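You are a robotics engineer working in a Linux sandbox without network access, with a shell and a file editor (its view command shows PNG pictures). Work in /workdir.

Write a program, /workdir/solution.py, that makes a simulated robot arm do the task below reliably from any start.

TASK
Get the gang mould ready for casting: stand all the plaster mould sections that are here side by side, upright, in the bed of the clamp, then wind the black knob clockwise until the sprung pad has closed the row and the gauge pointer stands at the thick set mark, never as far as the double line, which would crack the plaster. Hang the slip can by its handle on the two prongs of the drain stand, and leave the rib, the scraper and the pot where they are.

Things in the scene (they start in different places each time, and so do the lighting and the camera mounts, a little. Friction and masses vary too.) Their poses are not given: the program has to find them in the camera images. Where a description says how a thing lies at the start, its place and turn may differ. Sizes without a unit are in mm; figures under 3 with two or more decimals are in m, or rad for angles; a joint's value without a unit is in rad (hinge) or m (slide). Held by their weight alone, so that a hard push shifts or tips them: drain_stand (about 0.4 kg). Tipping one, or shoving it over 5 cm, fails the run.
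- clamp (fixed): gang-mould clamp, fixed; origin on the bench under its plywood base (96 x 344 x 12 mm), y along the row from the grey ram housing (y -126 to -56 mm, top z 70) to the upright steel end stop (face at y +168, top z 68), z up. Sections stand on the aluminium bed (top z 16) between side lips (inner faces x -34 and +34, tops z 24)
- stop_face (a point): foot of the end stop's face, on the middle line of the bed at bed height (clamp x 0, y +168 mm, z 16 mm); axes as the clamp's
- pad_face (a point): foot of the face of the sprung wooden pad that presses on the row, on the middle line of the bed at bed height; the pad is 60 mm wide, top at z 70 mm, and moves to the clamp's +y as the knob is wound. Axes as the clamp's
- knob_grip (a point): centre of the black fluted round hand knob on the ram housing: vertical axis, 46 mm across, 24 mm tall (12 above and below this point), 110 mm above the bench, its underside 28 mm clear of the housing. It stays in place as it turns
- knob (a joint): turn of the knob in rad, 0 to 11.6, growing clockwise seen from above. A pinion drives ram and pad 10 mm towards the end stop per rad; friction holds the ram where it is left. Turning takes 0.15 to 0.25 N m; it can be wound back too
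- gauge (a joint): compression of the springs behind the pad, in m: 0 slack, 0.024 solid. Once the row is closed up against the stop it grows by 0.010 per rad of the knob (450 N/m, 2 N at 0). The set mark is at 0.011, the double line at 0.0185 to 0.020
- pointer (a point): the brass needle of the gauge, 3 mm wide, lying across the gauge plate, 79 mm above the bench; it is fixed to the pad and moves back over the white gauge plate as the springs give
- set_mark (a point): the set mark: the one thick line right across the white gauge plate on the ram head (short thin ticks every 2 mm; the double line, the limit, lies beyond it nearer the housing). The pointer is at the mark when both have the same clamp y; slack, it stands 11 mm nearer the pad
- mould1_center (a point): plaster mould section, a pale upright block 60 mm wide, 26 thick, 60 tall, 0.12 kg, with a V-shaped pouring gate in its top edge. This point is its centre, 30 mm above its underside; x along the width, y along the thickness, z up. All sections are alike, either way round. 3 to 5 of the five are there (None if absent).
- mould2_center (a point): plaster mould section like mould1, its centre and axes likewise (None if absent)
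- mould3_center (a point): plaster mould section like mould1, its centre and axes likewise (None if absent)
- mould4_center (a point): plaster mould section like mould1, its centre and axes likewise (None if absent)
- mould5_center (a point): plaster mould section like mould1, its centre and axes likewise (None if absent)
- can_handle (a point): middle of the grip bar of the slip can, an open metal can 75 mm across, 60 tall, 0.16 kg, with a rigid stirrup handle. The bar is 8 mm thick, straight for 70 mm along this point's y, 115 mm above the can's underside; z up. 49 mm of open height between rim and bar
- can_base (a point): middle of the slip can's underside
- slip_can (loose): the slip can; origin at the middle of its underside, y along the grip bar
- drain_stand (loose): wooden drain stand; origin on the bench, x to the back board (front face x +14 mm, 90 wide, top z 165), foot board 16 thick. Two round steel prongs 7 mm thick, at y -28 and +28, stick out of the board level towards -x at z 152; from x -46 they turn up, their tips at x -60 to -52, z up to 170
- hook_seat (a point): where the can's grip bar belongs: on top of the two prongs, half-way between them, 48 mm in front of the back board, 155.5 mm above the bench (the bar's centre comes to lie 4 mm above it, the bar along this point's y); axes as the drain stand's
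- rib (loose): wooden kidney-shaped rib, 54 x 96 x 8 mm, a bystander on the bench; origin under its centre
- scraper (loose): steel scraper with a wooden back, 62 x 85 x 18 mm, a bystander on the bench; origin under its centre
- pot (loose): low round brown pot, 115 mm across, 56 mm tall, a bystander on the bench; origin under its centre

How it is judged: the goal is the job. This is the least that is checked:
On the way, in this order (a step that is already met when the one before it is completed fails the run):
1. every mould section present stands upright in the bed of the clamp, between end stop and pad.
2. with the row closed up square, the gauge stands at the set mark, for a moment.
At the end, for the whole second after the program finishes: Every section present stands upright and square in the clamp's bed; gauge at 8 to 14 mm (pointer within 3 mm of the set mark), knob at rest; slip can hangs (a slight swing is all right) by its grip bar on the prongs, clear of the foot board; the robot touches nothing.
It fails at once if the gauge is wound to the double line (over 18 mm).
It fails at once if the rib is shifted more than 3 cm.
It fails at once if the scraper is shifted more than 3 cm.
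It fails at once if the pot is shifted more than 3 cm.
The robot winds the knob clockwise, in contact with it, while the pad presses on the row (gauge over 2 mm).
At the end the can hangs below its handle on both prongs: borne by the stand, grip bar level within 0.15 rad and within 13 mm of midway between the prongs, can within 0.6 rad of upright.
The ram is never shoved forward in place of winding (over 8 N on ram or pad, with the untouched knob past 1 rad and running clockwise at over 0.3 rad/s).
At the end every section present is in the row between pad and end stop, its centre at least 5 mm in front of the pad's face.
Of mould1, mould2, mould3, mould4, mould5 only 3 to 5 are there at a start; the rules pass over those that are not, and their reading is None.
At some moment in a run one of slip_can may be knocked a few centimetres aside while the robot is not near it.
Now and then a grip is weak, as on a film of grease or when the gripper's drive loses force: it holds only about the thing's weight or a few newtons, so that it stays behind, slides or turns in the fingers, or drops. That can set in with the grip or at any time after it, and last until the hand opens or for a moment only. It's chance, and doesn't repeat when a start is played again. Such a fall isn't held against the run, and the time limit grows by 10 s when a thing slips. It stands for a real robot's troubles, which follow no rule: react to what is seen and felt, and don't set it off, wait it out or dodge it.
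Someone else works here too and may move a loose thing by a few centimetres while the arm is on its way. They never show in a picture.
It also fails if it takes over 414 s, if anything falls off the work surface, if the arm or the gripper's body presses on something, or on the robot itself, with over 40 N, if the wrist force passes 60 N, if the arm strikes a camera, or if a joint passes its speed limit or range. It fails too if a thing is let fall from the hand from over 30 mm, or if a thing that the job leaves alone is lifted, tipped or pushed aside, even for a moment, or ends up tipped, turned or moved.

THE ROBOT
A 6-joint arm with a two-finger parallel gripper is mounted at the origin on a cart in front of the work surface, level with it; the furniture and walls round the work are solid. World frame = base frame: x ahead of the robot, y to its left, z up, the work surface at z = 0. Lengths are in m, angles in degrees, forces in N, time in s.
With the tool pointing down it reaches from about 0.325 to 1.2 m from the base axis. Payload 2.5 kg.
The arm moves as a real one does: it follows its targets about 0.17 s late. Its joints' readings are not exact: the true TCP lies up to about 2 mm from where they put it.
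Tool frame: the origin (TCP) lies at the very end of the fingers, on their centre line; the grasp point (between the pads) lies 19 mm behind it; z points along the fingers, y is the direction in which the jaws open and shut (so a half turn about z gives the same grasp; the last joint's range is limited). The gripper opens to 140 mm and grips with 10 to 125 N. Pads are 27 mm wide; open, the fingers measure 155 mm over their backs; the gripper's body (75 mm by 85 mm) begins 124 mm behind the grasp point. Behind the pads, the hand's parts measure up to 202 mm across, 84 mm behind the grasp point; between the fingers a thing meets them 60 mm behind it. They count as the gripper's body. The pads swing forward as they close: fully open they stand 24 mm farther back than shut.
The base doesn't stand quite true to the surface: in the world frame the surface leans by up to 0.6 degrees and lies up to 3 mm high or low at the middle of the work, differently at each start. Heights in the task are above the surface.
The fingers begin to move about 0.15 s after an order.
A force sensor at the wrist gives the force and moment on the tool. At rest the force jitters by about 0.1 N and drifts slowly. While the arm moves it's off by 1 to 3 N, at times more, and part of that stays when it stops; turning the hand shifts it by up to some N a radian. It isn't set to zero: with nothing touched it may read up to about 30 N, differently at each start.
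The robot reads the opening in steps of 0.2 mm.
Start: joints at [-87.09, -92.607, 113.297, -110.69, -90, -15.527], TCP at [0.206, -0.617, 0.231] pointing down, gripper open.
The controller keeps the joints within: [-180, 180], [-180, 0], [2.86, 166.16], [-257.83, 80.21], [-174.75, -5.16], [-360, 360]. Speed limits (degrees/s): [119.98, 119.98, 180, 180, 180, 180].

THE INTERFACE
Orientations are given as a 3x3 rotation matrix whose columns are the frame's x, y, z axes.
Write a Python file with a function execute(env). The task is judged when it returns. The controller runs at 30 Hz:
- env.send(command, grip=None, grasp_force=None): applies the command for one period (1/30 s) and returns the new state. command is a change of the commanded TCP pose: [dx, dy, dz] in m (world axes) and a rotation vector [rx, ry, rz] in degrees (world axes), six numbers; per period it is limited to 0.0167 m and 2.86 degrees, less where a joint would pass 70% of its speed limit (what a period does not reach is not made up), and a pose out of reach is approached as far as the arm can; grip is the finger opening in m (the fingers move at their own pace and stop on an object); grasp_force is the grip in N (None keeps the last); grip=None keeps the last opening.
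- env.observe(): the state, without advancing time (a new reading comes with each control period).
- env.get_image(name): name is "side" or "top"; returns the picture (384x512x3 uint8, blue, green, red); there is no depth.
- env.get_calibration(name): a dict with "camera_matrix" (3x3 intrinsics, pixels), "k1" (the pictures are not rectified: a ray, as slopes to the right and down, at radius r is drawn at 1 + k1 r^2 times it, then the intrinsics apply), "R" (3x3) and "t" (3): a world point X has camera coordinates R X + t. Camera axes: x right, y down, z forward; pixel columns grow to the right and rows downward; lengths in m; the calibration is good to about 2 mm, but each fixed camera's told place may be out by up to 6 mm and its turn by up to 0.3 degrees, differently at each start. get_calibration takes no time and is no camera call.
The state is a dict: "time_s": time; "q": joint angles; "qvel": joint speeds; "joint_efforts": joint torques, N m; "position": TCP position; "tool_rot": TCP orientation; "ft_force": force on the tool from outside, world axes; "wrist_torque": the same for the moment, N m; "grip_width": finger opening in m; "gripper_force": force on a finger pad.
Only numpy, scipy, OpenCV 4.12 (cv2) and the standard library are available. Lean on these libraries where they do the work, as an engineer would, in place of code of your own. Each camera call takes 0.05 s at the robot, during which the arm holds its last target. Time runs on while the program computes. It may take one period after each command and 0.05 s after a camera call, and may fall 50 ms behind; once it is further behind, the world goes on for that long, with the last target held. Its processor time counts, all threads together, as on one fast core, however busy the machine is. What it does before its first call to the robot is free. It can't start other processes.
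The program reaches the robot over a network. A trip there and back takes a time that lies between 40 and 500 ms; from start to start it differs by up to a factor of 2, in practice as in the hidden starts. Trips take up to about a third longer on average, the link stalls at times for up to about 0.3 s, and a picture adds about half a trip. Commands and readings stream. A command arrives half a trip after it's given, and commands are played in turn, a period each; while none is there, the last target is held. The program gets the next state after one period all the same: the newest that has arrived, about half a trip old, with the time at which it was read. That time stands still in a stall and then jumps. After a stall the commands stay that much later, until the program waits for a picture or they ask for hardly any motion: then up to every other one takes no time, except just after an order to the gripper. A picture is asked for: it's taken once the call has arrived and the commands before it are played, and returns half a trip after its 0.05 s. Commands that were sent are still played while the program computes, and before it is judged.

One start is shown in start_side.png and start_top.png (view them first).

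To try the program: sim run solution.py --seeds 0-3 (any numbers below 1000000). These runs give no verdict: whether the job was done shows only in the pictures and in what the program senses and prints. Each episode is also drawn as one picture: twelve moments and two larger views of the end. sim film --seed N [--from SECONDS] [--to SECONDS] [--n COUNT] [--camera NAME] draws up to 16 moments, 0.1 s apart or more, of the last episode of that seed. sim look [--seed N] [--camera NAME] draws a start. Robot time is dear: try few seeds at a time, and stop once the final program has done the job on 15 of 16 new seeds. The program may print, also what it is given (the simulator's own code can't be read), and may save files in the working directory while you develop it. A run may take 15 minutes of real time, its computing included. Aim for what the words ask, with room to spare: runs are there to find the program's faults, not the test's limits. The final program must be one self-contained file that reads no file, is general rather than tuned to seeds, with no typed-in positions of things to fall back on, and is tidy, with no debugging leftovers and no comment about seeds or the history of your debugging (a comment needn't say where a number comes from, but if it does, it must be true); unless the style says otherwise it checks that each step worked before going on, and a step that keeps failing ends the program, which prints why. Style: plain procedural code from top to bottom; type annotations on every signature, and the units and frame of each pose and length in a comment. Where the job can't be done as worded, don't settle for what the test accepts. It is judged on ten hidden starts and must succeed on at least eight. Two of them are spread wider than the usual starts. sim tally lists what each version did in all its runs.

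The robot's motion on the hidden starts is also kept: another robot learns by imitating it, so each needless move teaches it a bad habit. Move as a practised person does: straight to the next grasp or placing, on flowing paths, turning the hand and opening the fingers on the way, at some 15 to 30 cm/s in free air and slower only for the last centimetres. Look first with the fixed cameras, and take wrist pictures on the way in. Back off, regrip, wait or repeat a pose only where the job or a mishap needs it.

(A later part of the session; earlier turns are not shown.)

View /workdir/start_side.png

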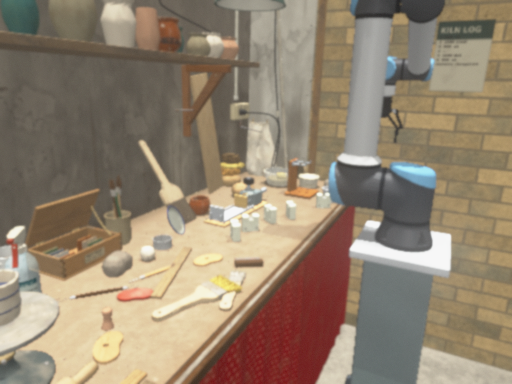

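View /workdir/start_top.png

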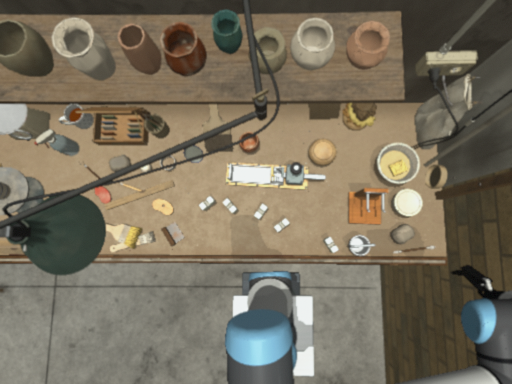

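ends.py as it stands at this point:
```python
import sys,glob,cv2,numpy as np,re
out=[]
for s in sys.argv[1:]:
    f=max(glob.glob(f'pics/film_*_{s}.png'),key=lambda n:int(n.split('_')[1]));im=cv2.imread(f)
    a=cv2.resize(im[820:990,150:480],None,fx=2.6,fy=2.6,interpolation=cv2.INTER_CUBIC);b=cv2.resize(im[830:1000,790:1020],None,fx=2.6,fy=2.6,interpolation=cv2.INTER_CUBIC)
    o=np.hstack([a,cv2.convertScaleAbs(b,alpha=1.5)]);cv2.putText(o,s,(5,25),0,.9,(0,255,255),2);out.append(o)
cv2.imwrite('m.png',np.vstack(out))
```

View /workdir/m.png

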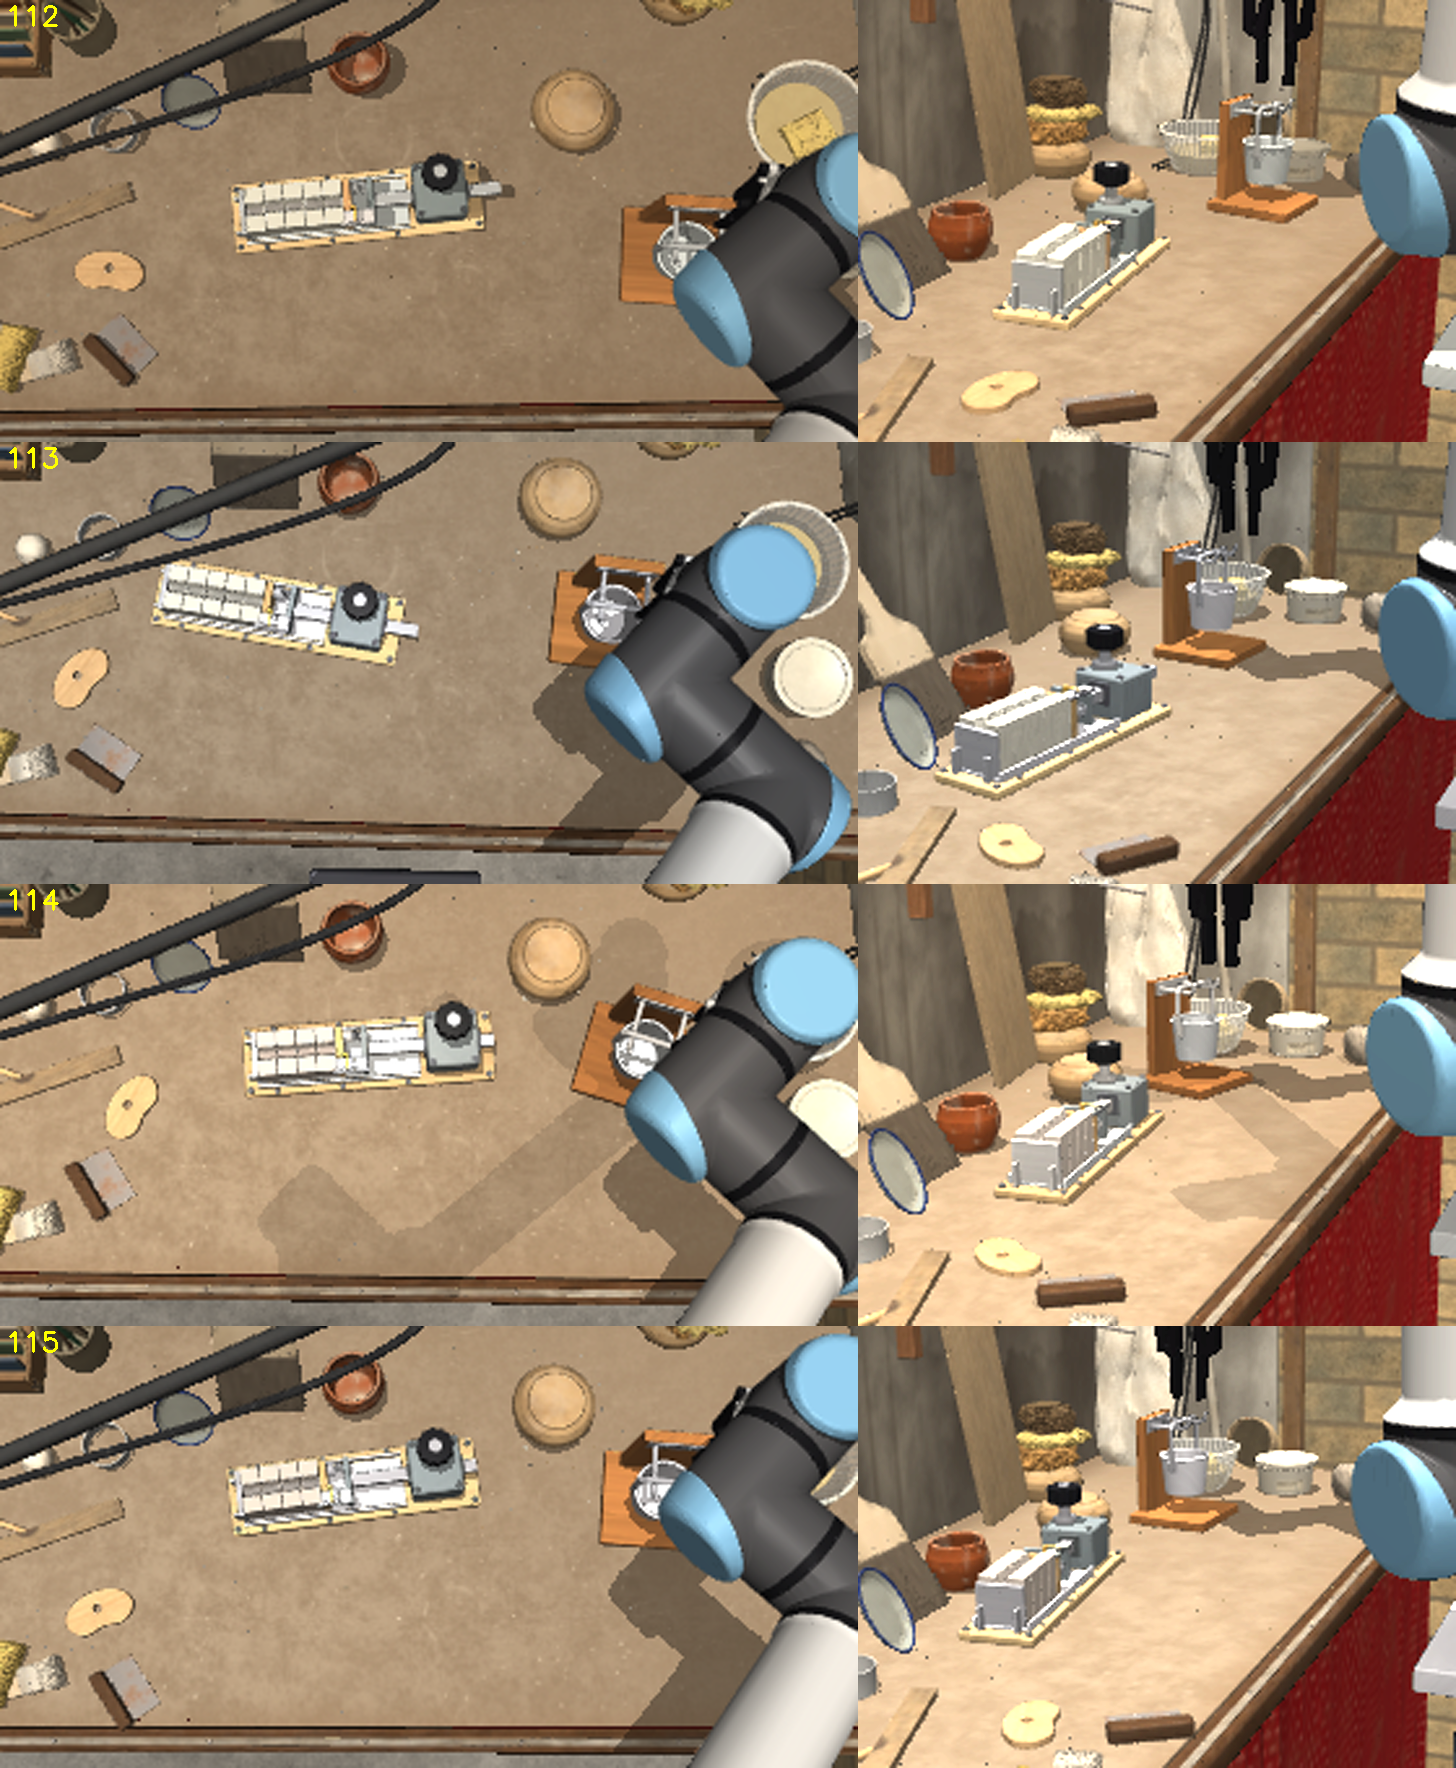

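```bash
cd /workdir && sed -n 1,452p solution.py
```

```bash
cd /workdir && cat g3.py; python3 -m pyflakes solution.py 2>&1 | head; grep -n -i "seed\|debug\|dbg\|DEV\|open(" solution.py
```

```text
"""Load and wind the gang-mould clamp, then hang the slip can on the drain stand.

Things are found by fitting drawn solid models to the pictures. The cameras and the lie of the bench
are calibrated against the robot's own hand on the way to the first section.

Conventions: lengths are in m and angles in rad, except that shapes and the points on them are in mm.
  pose of a thing: [x, y, z, yaw]; x, y and yaw in the world frame, z above the bench.
  pose of the hand: [x, y, z, yaw, pitch]; the TCP in the world frame, yaw the direction in which the
      jaws move (not wrapped, so it also tells the last joint's turn), pitch the lean about that
      direction (0 is pointing straight down).
  lie of a fallen thing: its centre and its rotation vector, in the world frame.
  pixel: (column, row).
"""
from functools import cache, partial
from itertools import product
from typing import Any, Callable, Optional, Sequence

import cv2
import numpy as np
from scipy.ndimage import convolve1d
from scipy.optimize import least_squares
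from scipy.spatial import KDTree
from scipy.spatial.transform import Rotation

Array = np.ndarray
Faces = list[tuple[str, Array]]  # (name of its colour, corners in mm, anticlockwise from outside)

MM = 0.001
UP = np.array([0.0, 0.0, 1.0])

# The things, in mm, each in its own frame.
WIDTH, THICK, TALL = 60.0, 26.0, 60.0  # of a mould section
STOP_Y, BED_Z, LIP_Z = 168.0, 16.0, 24.0  # clamp: face of the end stop, tops of bed and lips
KNOB = np.array([18.2, -91.8, 110.0])  # clamp: centre of the knob
RAM_PER_RAD, SET_MARK = 10.0, 11.0  # the ram's travel per rad of the knob; the gauge's target
PAD_THICK, RAM_LENGTH = 12.0, 223.0  # the ram's length is from its tail to the face of the slack pad
BAR_Z = 115.0  # can: centre of the grip bar
SEAT = np.array([-34.0, 0.0, 159.5])  # stand: centre of the grip bar when the can hangs

# The part of the bench that is searched: the range of x and of y, in m in the world frame.
WORK_AREA = ((0.26, 0.78), (-0.54, 0.49))
FINE = 5  # drawn samples per pixel, each way
BLUR = {"top": 0.7, "side": 1.1}  # of the pictures, in pixels


# ---------------------------------------------------------------- shapes

def loft(name: str, low: Array, high: Array, smooth: bool = False) -> Faces:
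    """Sides, bottom and top of the solid between two rings of points (mm, the shape's frame)."""
    count = len(low)
    sides = [(f"{name} side {0 if smooth else i}", np.array([low[i - 1], low[i], high[i], high[i - 1]]))
             for i in range(count)]
    return sides + [(f"{name} bottom", low[::-1]), (f"{name} top", high)]


def rectangle(x0: float, x1: float, y0: float, y1: float) -> Array:
    """The corners (x, y) of a rectangle between the given bounds (mm, the shape's frame)."""
    return np.array([[x0, y0], [x1, y0], [x1, y1], [x0, y1]], float)


def box(name: str, x0: float, x1: float, y0: float, y1: float, z0: float, z1: float) -> Faces:
    """A box between the given bounds (mm, the shape's frame)."""
    ring = np.c_[rectangle(x0, x1, y0, y1), np.zeros(4)]
    return loft(name, ring + z0 * UP, ring + z1 * UP)


def circle(x: float, y: float, z: float, radius: float, count: int = 16) -> Array:
    """A level ring of points (mm, the shape's frame)."""
    angle = np.arange(count) * 2 * np.pi / count
    return np.c_[x + radius * np.cos(angle), y + radius * np.sin(angle), np.full(count, z)]


def drum(name: str, x: float, y: float, radius: float, z0: float, z1: float) -> Faces:
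    """An upright cylinder (mm, the shape's frame)."""
    return loft(name, circle(x, y, z0, radius), circle(x, y, z1, radius), smooth=True)


def slab(name: str, outline: Sequence, half: float) -> Faces:
    """An anticlockwise (x, z) outline drawn out from y = -half to +half (mm, the shape's frame)."""
    ring = np.insert(np.array(outline, float), 1, 0, axis=1)
    return loft(name, ring + [0, half, 0], ring - [0, half, 0])


def plain(colour: str, faces: Faces) -> Faces:
    """Faces all in one colour. Slivers with colours of their own would latch on to any detail of a picture."""
    return [(colour, corners) for _, corners in faces]


def pack(faces: Faces) -> dict:
    """A shape: its faces in drawing order, hindmost first, with all their corners (mm) in one array."""
    names = list(dict.fromkeys(name for name, _ in faces))
    ends = np.cumsum([len(corners) for _, corners in faces])
    return {"points": np.vstack([corners for _, corners in faces]), "starts": np.r_[0, ends[:-1]], "ends": ends,
            "colours": np.array([names.index(name) for name, _ in faces]), "names": names}


def section_shape() -> dict:
    """A mould section (mm; origin under its centre, x along the width, y along the thickness)."""
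    outline = [(10, 60), (3, 46), (-3, 46), (-10, 60), (-30, 60), (-30, 0), (30, 0), (30, 60)]
    faces = slab("section", outline, THICK / 2)
    return pack(faces[1:4] + faces[:1] + faces[4:])


def clamp_shape(ram: float, gauge: float = 0.0) -> dict:
    """The clamp (mm, clamp frame). ram is the y of the pad's face with slack springs; gauge their compression."""
    pad, head = ram - gauge, ram - 52.3
    return pack(
        box("base", -48, 48, -151, 193, 0, 12) + box("ram", -9, 9, min(ram - RAM_LENGTH, -126), -126, 42, 56)
        + box("housing", -32, 37.7, -126, -56, 12, 70) + plain("white", box("bed", -38, 38, -46, STOP_Y, 12, BED_Z))
        + box("lip", 34, 38, -46, STOP_Y, BED_Z, LIP_Z) + box("ram", -9, 9, -56, head, 42, 56)
        + plain("grey", box("head", -30, 30, head, head + 8, 18, 70))
        + plain("grey", box("spring", 12, 26, head + 8, pad - 22, 36, 52))
        + plain("wood", box("pad", -30, 30, pad - PAD_THICK, pad, 18, 70))
        + box("lip", -38, -34, -46, STOP_Y, BED_Z, LIP_Z)
        + plain("white", box("gauge plate", -35, -15, head + 1, ram - 4, 74, 77))
        + box("stop", -31.5, 31.5, STOP_Y, STOP_Y + 7.5, 12, 68)
        + plain("black", drum("stem", *KNOB[:2], 8, 70, 98) + drum("knob", *KNOB[:2], 23.5, 98, 122))
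        + [("hub", circle(*KNOB[:2], 123, 9.7))])


def stand_shape() -> dict:
    """The drain stand (mm, stand frame)."""
    faces = (box("foot", -92, 32, -63.5, 63.5, 0, 16) + box("board", 14, 28, -45, 45, 16, 165)
             + box("plate", 11, 14, -36, 36, 142, 162))
    for y in (-28, 28):
        faces += box("prong", -50, 11, y - 3, y + 3, 149, 155) + box("prong", -59, -50, y - 3, y + 3, 151, 168)
    return pack(faces)


def can_shape() -> dict:
    """The slip can (mm; origin under its middle, y along the grip bar)."""
    lip, brim = circle(0, 0, 60, 34.5), circle(0, 0, 60, 37.5)
    faces = ([("floor", circle(0, 0, 3, 29))] + loft("inside", lip, circle(0, 0, 3, 27), smooth=True)[:-2]
             + loft("outside", circle(0, 0, 0, 29), brim, smooth=True)[:-1] + loft("rim", brim, lip, smooth=True)[:-2])
    for y in (-41, 41):
        faces += plain("leg", box("leg", -3, 3, y - 3, y + 3, 50, 112))
    return pack(faces + plain("bar", box("bar", -3.5, 3.5, -42, 42, BAR_Z - 3.5, BAR_Z + 3.5)))


def tips_back(opening: float) -> float:
    """How far (mm) the finger tips stand behind the TCP at an opening (mm): they swing on 100 mm links."""
    return 100 - np.sqrt(100 ** 2 - (opening / 2 - 5) ** 2)


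def hand_shape(opening: float) -> dict:
    """The gripper's outline at an opening (mm; origin at the TCP, x the way the jaws move, z towards the wrist)."""
    x, z = opening / 2, tips_back(opening) + 3
    finger = (box("pad", x, x + 7.6, -11, 11, z, z + 66) + box("heel", x, x + 17, -11, 11, z + 66, z + 74.5)
              + slab("link", [(x + 2.3, z + 72), (x + 11.5, z + 72), (22, 158), (12.7, 158)], 11.7)
              + slab("link", [(x + 20, z + 70), (x + 29, z + 70), (61.5, 171), (52.3, 171)], 11))
    body = box("palm", -36, 36, -6, 6, 144.5, 200) + drum("neck", 0, 0, 35.7, 200, 263)
    knuckle = box("knuckle", 36, 58.5, -2, 2, 157, 173)
    return pack([(colour, corners * [side, side, 1]) for colour, faces in (("black", body + finger), ("grey", knuckle))
                 for _, corners in faces for side in (1, -1)])


def cap_shape() -> dict:
    """The slanted blue cap on the wrist, with the hand pointing down (mm; origin at the TCP, x along the arm)."""
    low, high = circle(-2, 1.5, 389.6, 45.5, 24), circle(-2, 1.5, 409.5, 42.8, 24)
    low[:, 2] -= 0.36 * low[:, 0]
    high[:, 2] -= 0.12 * high[:, 0]
    return pack(loft("cap", low, high, smooth=True))


def edges(shape: dict) -> Array:
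    """Points (mm, the shape's frame) along a shape's edges, about 4 mm apart."""
    points = []
    for start, end in zip(shape["starts"], shape["ends"]):
        corners = shape["points"][start:end]
        for here, there in zip(corners, np.roll(corners, 1, axis=0)):
            points.append(np.linspace(here, there, 2 + int(np.linalg.norm(here - there) / 4)))
    return np.unique(np.round(np.vstack(points), 1), axis=0)


SECTION, STAND, CAN, CAP = section_shape(), stand_shape(), can_shape(), cap_shape()
SECTION_EDGES, STAND_EDGES, CAN_EDGES = edges(SECTION), edges(STAND), edges(CAN)
SECTION_CENTRE, CAN_CENTRE = TALL / 2 * UP, 28 * UP  # mm, each in its thing's frame


# ---------------------------------------------------------------- frames and cameras

def turn(yaw: float) -> Array:
    """The matrix of a turn (rad) about the vertical."""
    cos, sin = np.cos(yaw), np.sin(yaw)
    return np.array([[cos, -sin, 0], [sin, cos, 0], [0, 0, 1]])


def wrap_half(angle: float) -> float:
    """The smallest angle (rad) that differs from this one by whole half turns."""
    return (angle + np.pi / 2) % np.pi - np.pi / 2


def bench_z(bench: Array, points: Array) -> Array:
    """The bench's world z (m) under world points; bench is (z at the middle of the work, x slope, y slope)."""
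    return bench[0] + (points[..., :2] - [0.5, 0.0]) @ bench[1:]


def to_world(scene: dict, pose: Array, local: Sequence) -> Array:
    """World points (m) of points (mm) given in the frame of a thing on the leaning bench."""
    points = np.asarray(local, float) * MM @ turn(pose[3]).T + pose[:3]
    lean = points[..., 2:] * np.r_[-scene["bench"][1:], 0]
    return points + lean + bench_z(scene["bench"], points)[..., None] * UP


def to_local(pose: Array, points: Array) -> Array:
    """Points (m; world x and y, z above the bench) in the frame of a thing (mm)."""
    return (points - pose[:3]) @ turn(pose[3]) / MM


def pose_on(pose: Array, local: Sequence) -> Array:
    """The pose of something that stands at a point (mm) of another thing's frame, turned like it."""
    return np.r_[pose[:3] + turn(pose[3]) @ np.asarray(local, float) * MM, pose[3]]


def placed(scene: dict, shape: dict, pose: Array) -> dict:
    """A shape at a pose on the bench, its points in the world frame (m)."""
    return {**shape, "points": to_world(scene, pose, shape["points"])}


def eye(camera: dict) -> Array:
    """The camera's place (m, world frame)."""
    return -camera["R"].T @ camera["t"]


def project(camera: dict, points: Array) -> Array:
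    """The pixels of world points (m)."""
    seen = points @ camera["R"].T + camera["t"]
    slope = seen[..., :2] / seen[..., 2:]
    slope = slope * (1 + camera["k1"] * (slope ** 2).sum(-1, keepdims=True))
    return slope * camera["camera_matrix"].diagonal()[:2] + camera["camera_matrix"][:2, 2]


def unproject(camera: dict, bench: Array, pixels: Array, heights: Array) -> Array:
    """The world points (m) seen at pixels that lie at given heights (m) above the bench."""
    slopes = cv2.undistortPoints(pixels.reshape(-1, 1, 2), camera["camera_matrix"], np.array([camera["k1"], 0, 0, 0]))
    rays = np.c_[slopes.reshape(-1, 2), np.ones(len(pixels))] @ camera["R"]
    origin = eye(camera)
    along = (bench_z(bench, origin) + heights - origin[2]) / (rays[:, 2] - rays[:, :2] @ bench[1:])
    return origin + along[:, None] * rays


def arm_heading(hand: Array) -> float:
    """The first joint's angle (rad) for a hand pose that points down: the TCP is 174 mm left of the arm's plane."""
    return np.arctan2(hand[1], hand[0]) - np.arcsin(0.174 / np.hypot(hand[0], hand[1]))


def arm_balls(hand: Array, opening: Optional[float]) -> Array:
    """Balls (x, y, z, radius; m, world frame) that fill the arm at a hand pose that points down.

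    The gripper is included at the opening (mm), or left out if that is None.
    """
    out, left, _ = turn(arm_heading(hand)).T
    tcp, jaw = hand[:3], turn(hand[3])[:, 0]
    wrist, shoulder = tcp + 0.36 * UP, 0.18 * UP
    forearm = wrist - 0.12 * out - 0.135 * left
    limbs = [(tcp + 0.275 * UP, wrist + 0.02 * UP, 0.048), (wrist, wrist - 0.14 * out, 0.048),
             (wrist - 0.12 * out, forearm - 0.02 * left, 0.048), (forearm, forearm - 0.25 * out + 0.13 * UP, 0.046),
             (shoulder, shoulder + 0.2 * left, 0.1), (shoulder + 0.176 * left, 0.5 * UP + 0.176 * left, 0.085)]
    if opening is not None:
        limbs.append((tcp + 0.17 * UP, tcp + 0.25 * UP, 0.043))
        for side in (jaw, -jaw):
            pad = tcp + (opening / 2 + 4) * MM * side
            limbs += [(pad + 0.012 * UP, pad + 0.07 * UP, 0.016),
                      (pad + 0.012 * side + 0.08 * UP, tcp + 0.05 * side + 0.165 * UP, 0.024)]
    return np.vstack([np.linspace([*start, radius], [*end, radius], 7) for start, end, radius in limbs])


def seen_share(camera: dict, balls: Array, points: Array) -> float:
    """The share of world points (m) whose lines of sight miss the balls (m, world frame)."""
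    rays = points - eye(camera)
    rays /= np.linalg.norm(rays, axis=1, keepdims=True)
    offsets = balls[:, :3] - eye(camera)
    misses = (offsets ** 2).sum(1)[:, None] - (offsets @ rays.T) ** 2
    return float((misses > balls[:, 3:] ** 2).all(0).mean())


def balls_mask(camera: dict, balls: Array) -> Array:
    """The pixels that balls (m, world frame) cover."""
    mask = np.zeros((384, 512), np.uint8)
    radii = balls[:, 3] * camera["camera_matrix"][0, 0] / (balls[:, :3] @ camera["R"][2] + camera["t"][2])
    for centre, radius in zip(project(camera, balls[:, :3]), radii):
        cv2.circle(mask, (round(centre[0]), round(centre[1])), round(radius + 1), 1, -1)
    return mask > 0


# ---------------------------------------------------------------- fitting shapes to pictures

def make_shot(camera: dict, image: Array, balls: Array) -> dict:
    """Prepare a picture taken with the arm's balls (m, world frame) in the way.

    Shadows change the bench's brightness but hardly its hue, so "colour" plays down whatever is a
    multiple of the bench's colour, and "paleness" is the log ratio of blue to red against the bench's.
    """
    raw, hidden = image.astype(np.float32), balls_mask(camera, balls)
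    grid = np.stack(np.meshgrid(np.arange(0.34, 0.7, 0.02), np.arange(-0.3, 0.4, 0.02), 0), -1).reshape(-1, 3)
    columns, rows = project(camera, grid).astype(int).T
    bench = np.median(raw[rows, columns][~hidden[rows, columns]], axis=0)
    weights = 3 * (np.eye(3) - 0.78 * np.outer(bench, bench) / (bench @ bench))
    paleness = np.log((raw[..., 0] + 4) / (raw[..., 2] + 4) * (bench[2] + 4) / (bench[0] + 4))
    return {"camera": camera, "raw": raw, "bench": bench, "colour": cv2.transform(raw, weights), "hidden": hidden,
            "paleness": np.where(hidden, 0, paleness).astype(np.float32)}


def window(camera: dict, solids: list[dict], margin: int) -> tuple[slice, slice]:
    """The rows and columns of the picture round placed shapes, with a margin in pixels."""
    pixels = project(camera, np.vstack([solid["points"] for solid in solids]))
    low = np.clip(pixels.min(0) - margin, 0, [508, 380]).astype(int)
    high = np.clip(pixels.max(0) + margin + 2, low + 4, [512, 384]).astype(int)
    return slice(low[1], high[1]), slice(low[0], high[0])


def render(camera: dict, solids: list[dict], area: tuple[slice, slice]) -> Array:
    """Each colour's share of every pixel of a window, for placed shapes; the background's share comes first."""
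    height, width = area[0].stop - area[0].start, area[1].stop - area[1].start
    canvas = np.zeros((height * FINE, width * FINE), np.uint8)
    count = 1
    for solid in solids:
        starts, ends = solid["starts"], solid["ends"]
        spots = (project(camera, solid["points"]) - [area[1].start, area[0].start] + 0.5) * FINE - 0.5
        after = np.arange(1, len(spots) + 1)
        after[ends - 1] = starts
        facing = np.add.reduceat(spots[:, 0] * spots[after, 1] - spots[:, 1] * spots[after, 0], starts) < 0
        corners = np.round(spots * 16).astype(np.int32)
        for i in np.flatnonzero(facing):
            cv2.fillPoly(canvas, [corners[starts[i]:ends[i]]], int(count + solid["colours"][i]), shift=4)
        count += len(solid["names"])
    used = np.union1d([0], np.flatnonzero(cv2.calcHist([canvas], [0], None, [256], [0, 256])))
    ranks = np.searchsorted(used, np.arange(256)).astype(np.uint8)
    cells = ((np.arange(height * FINE) // FINE * width)[:, None] + np.arange(width * FINE) // FINE) * len(used)
    counts = np.bincount((cells + cv2.LUT(canvas, ranks)).ravel(), minlength=height * width * len(used))
    shares = counts.reshape(height, width, -1).astype(np.float32) / FINE ** 2
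    return cv2.GaussianBlur(shares, (7, 7), camera["blur"]).reshape(height, width, -1)


def covering(shot: dict, solids: list[dict]) -> dict:
    """The shot with the pixels of some placed shapes counted as hidden too."""
    hidden = shot["hidden"].copy()
    for solid in solids:
        area = window(shot["camera"], [solid], 3)
        hidden[area] |= render(shot["camera"], [solid], area)[..., 0] < 0.9
    return {**shot, "hidden": hidden, "paleness": shot["paleness"] * ~hidden}


def hidden_share(shot: dict, solid: dict, layer: str = "hidden") -> float:
    """The share of a placed shape's pixels that are marked in a layer of a shot."""
    area = window(shot["camera"], [solid], 3)
    return float(shot[layer][area][render(shot["camera"], [solid], area)[..., 0] < 0.5].mean())


def pale_share(shot: dict, solid: dict, level: float) -> float:
    """The share of a placed shape's visible pixels that are paler than a level; 0 if too few are visible."""
    area = window(shot["camera"], [solid], 3)
    body = (render(shot["camera"], [solid], area)[..., 0] < 0.12) & ~shot["hidden"][area]
    return float(np.mean(shot["paleness"][area][body] > level)) if body.sum() > 40 else 0.0


def backdrop(patch: Array, free: Array) -> Array:
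    """A guess at what lies behind a thing: the colours of the free pixels round it, spread inwards."""
    stack = np.dstack([patch, np.ones(free.shape, np.float32)]) * free[..., None]
    near, far = cv2.GaussianBlur(stack, (0, 0), 1.2), cv2.GaussianBlur(stack, (0, 0), 4)
    spread = near + 1e-3 * far + 1e-7 * stack.mean((0, 1))
    return spread[..., :3] / np.maximum(spread[..., 3:], 1e-12)


def unexplained(pixels: Array, shares: Array, behind: Array) -> Array:
    """What is left of the pixels once every face has been given the colour that suits them best."""
    rest, faces = pixels - shares[:, :1] * behind, shares[:, 1:]
    colours = np.linalg.solve(faces.T @ faces + 0.02 * np.eye(faces.shape[1]), faces.T @ rest + 0.02 * pixels.mean(0))
    return (rest - faces @ colours).ravel().astype(float)


def comparer(shot: dict, solids: list[dict]) -> Callable[[list[dict]], Array]:
    """A function that gives the misfit of any placed shapes in the visible pixels that these ones cover.

    With no shapes it gives the pixels' spread about their mean.
    """
    camera = shot["camera"]
    area = window(camera, solids, 6)
    patch, visible = shot["colour"][area], ~shot["hidden"][area]
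    inside = render(camera, solids, area)[..., 0] < 0.9
    mask = (cv2.dilate(inside.astype(np.uint8), np.ones((3, 3), np.uint8)) > 0) & visible
    behind = shot["empty"][area] if "empty" in shot else backdrop(patch, visible & ~inside)
    pixels, behind = patch[mask], behind[mask]

    def misfit(trial: list[dict]) -> Array:
        if len(pixels) < 30:
            return np.ones(1)
        if not trial:
            return (pixels - pixels.mean(0)).ravel()
        return unexplained(pixels, render(camera, trial, area)[mask], behind)

    return misfit


def total(misfit: Array) -> float:
    """A misfit as one number, in which large errors count only in proportion."""
    return float(np.sqrt(12 ** 2 + misfit ** 2).sum())


def improve(misfit: Callable[[Array], Array], values: Array, steps: Array, tries: int) -> tuple[Array, Array]:
    """Lower a misfit by robust least squares; steps are changes of the values worth about a third of a pixel."""
    origin = np.full(len(values), 3.0)  # least_squares takes the length of its first step from the start's size

    def residual(trial: Array) -> Array:
        return misfit(values + (trial - origin) * steps)

    def jacobian(trial: Array) -> Array:
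        return np.stack([(residual(trial + unit) - residual(trial - unit)) / 2 for unit in np.eye(len(trial))], 1)

    result = least_squares(residual, origin, jacobian, loss="soft_l1", f_scale=12,
                           max_nfev=tries, xtol=0.03, ftol=0.005)
    return values + (result.x - origin) * steps, result.fun


def fit(shot: dict, build: Callable[[Array], list[dict]], start: Sequence, steps: Sequence,
        rounds: int, focus: slice = slice(None)) -> tuple[Array, float]:
    """Adjust the values from which build() places shapes until the shapes in focus match the shot.

    Returns the values and the match's quality: the share of the pixels' variance that is explained.
    """
    def residual(trial: Array) -> Array:
        return misfit(build(trial))

    values = np.array(start, float)
    for _ in range(rounds):
        misfit = comparer(shot, build(values)[focus])
        values, rest = improve(residual, values, np.array(steps, float), 4)
    return values, 1 - float(np.mean(rest ** 2) / np.mean(misfit([]) ** 2))


def fit_pose(scene: dict, shot: dict, shape: dict, pose: Array, rounds: int,
             others: Sequence[dict] = ()) -> tuple[Array, float]:
    """Refine x, y and yaw of a thing's pose, with other placed shapes behind it; returns it and the match's quality."""
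    def build(values: Array) -> list[dict]:
        return [*others, placed(scene, shape, np.insert(values, 2, pose[2]))]

    steps = [1.2 * MM, 1.2 * MM, 1.5 / np.abs(shape["points"][:, :2]).max()]
    values, quality = fit(shot, build, pose[[0, 1, 3]], steps, rounds, focus=slice(-1, None))
    return np.insert(values, 2, pose[2]), quality


def fit_pixel(shot: dict, solid: dict, point: Array) -> tuple[Array, float]:
    """Slide a placed shape across the picture; returns the pixel of its world point (m), and the match's quality."""
    across = shot["camera"]["R"][:2]

    def build(shift: Array) -> list[dict]:
        return [{**solid, "points": solid["points"] + shift @ across}]

    shift, quality = fit(shot, build, [0, 0], [1.3 * MM] * 2, 3)
    return project(shot["camera"], point + shift @ across), quality
```

```text
import pickle,sys,util
exec(open('src/a_vision.py').read()); exec(open('src/b_scene.py').read())
def dbg(*a): pass
truth=[5,4,5,5,4,5,5,3,4,4,3,5,5,3,5,3,5,5,3,3,3,3,3,5]
S=[]
for s in range(24):
    d=util.load(s)
    try:
        sc=survey({n:d[n+'_cal'] for n in ('top','side')},{n:d[n] for n in ('top','side')},np.array([.2056,-.6166,.231,np.radians(-161.56),0]))
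        print(s,sc['count'],truth[s],round(sc['ram'],1),np.round(to_local(sc['clamp'],eye(sc['cameras']['top']))),np.round(to_local(sc['clamp'],eye(sc['cameras']['side']))))
        S.append((d,{k:v for k,v in sc.items() if k!='first'}))
    except Failure as e: print(s,e)
pickle.dump(S,open('data/surveys.pkl','wb'))
```

```bash
cd /workdir && export OMP_NUM_THREADS=1 OPENBLAS_NUM_THREADS=1; python3 - <<'E'
import pickle,numpy as np
exec(open('src/a_vision.py').read())
S=pickle.load(open('data/surveys.pkl','rb'))
g=np.array([(x,y,.035) for x in WORK_AREA[0] for y in WORK_AREA[1]])
P=np.array([project(sc['cameras']['top'],g) for d,sc in S]); print(P.min((0,1)),P.max((0,1)))
for k in ('clamp','stand','can'):
    A=np.array([sc[k] for d,sc in S]); print(k,A.min(0).round(2),A.max(0).round(2))
A=np.vstack([sc['loose'] for d,sc in S]); print(A.min(0).round(2),A.max(0).round(2))
E
sim run solution.py --seeds 116-119 | grep -v drawn; python3 ends.py 116 117 118 119
```

```text
[137.80299211 130.59737258] [412.47871975 276.52472659]
clamp [ 0.55 -0.02  0.   -0.2 ] [0.65 0.18 0.   0.18]
stand [ 0.51 -0.38  0.   -0.47] [ 0.67 -0.23  0.    0.1 ]
can [ 0.33 -0.41  0.    0.02] [ 0.53 -0.25  0.    3.01]
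[ 0.33 -0.28  0.   -0.09] [0.55 0.39 0.   3.06]
seed 116: ran (66.27 s, 2.41 s of it while the program computed)
  peaks (forces smoothed over 0.04 s; joint_speed as a share of its limit): {'wrist_N': 16.11, 'joint_speed': 0.52}; upsets: ['slip_can knocked at 47.8 s']
  printed:
    The can slipped from the fingers or does not hang.
    The can slipped from the fingers or does not hang.
    Done: 3 sections are clamped and the can hangs on the stand.
seed 117: ran (59.58 s, 1.89 s of it while the program computed)
  peaks (forces smoothed over 0.04 s; joint_speed as a share of its limit): {'wrist_N': 11.97, 'joint_speed': 0.53}; upsets: ['mould1 was moved 29 mm at 10.2 s', 'slip_can knocked at 30.4 s']
  printed:
    Done: 4 sections are clamped and the can hangs on the stand.
seed 118: ran (56.6 s, 1.81 s of it while the program computed)
  peaks (forces smoothed over 0.04 s; joint_speed as a share of its limit): {'wrist_N': 11.97, 'joint_speed': 0.57}; upsets: ['mould1 was moved 15 mm at 9.8 s', 'slip_can knocked at 44.0 s']
  printed:
    Done: 3 sections are clamped and the can hangs on the stand.
seed 119: ran (59.5 s, 2.45 s of it while the program computed)
  peaks (forces smoothed over 0.04 s; joint_speed as a share of its limit): {'wrist_N': 10.74, 'joint_speed': 0.56}; upsets: ['mould1 was moved 27 mm at 4.7 s', 'slip_can knocked at 24.9 s']
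  printed:
    A section slipped from the fingers.
    Stopped: the slip can is not to be seen standing anywhere.
4 run
```

View /workdir/m.png

```bash
cd /workdir && ls -t pics | head -5; sim film --seed 116 --from 44 --to 66 --n 16 --camera top
```

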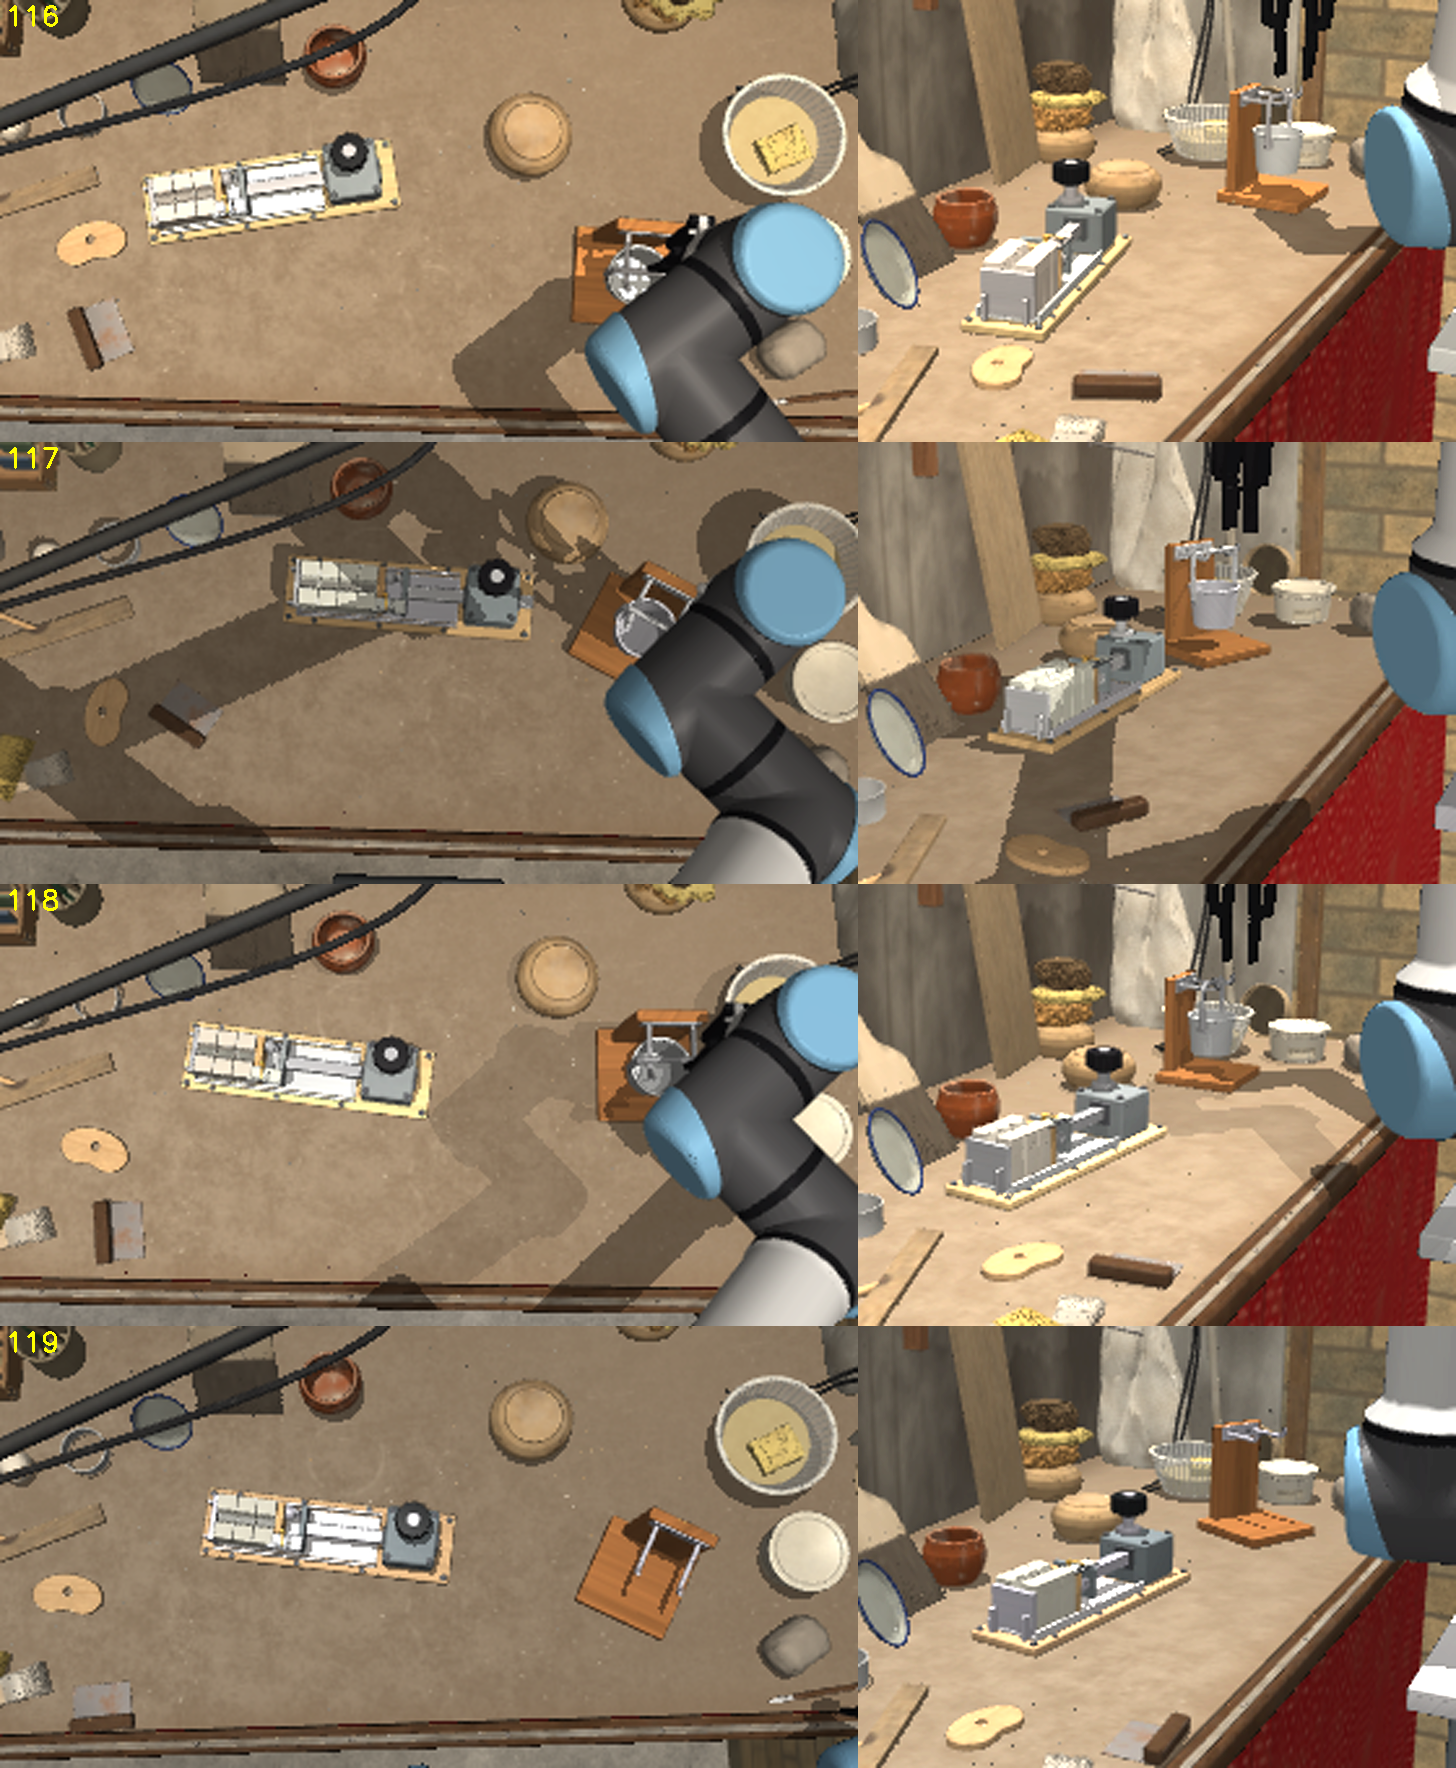

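```text
film_97_119.png
film_97_118.png
film_97_117.png
film_97_116.png
film_93_115.png
picture: /workdir/pics/part_3_116.png
```

View /workdir/pics/part_3_116.png

```bash
cd /workdir && sim film --seed 119 --from 24.5 --to 26.5 --n 12 --camera top
```

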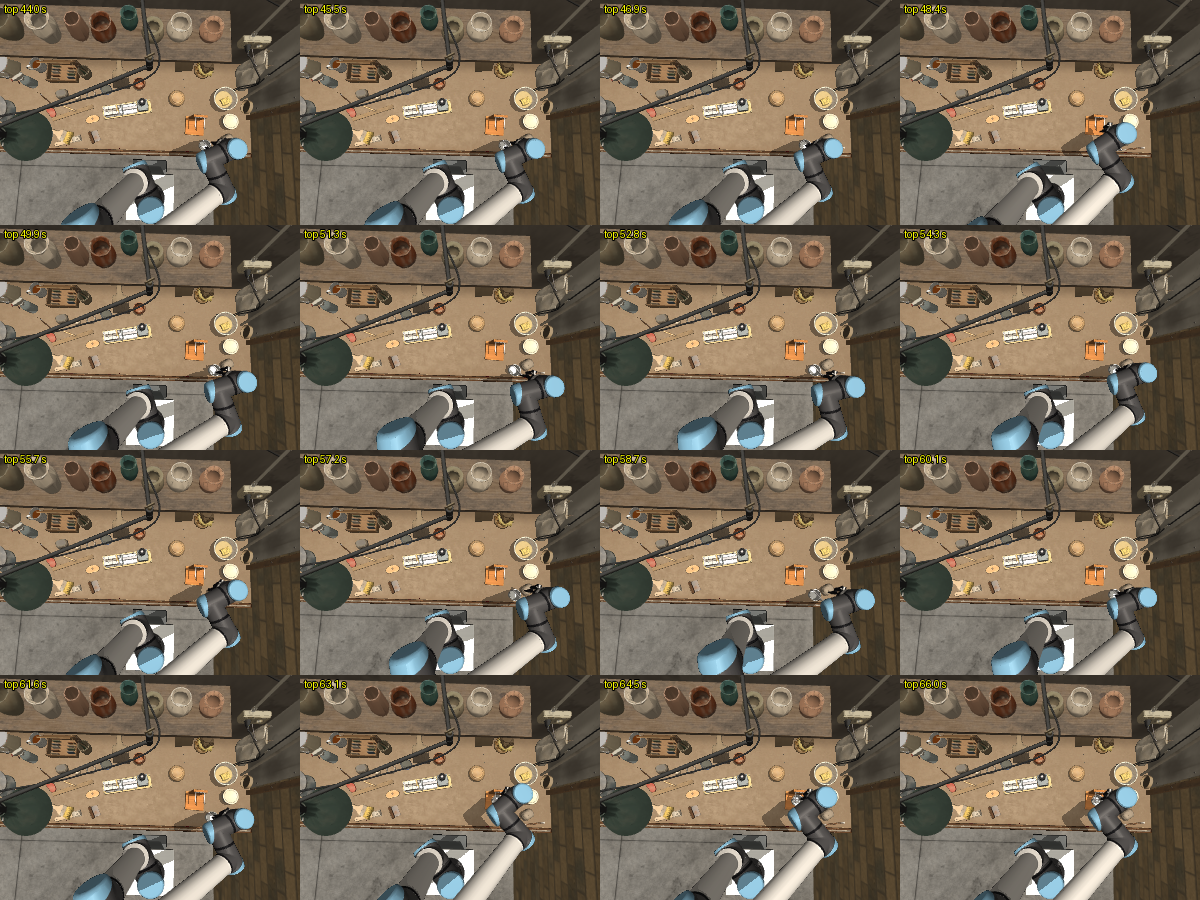

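```text
picture: /workdir/pics/part_4_119.png
```

View /workdir/pics/part_4_119.png

View /workdir/pics/film_97_119.png

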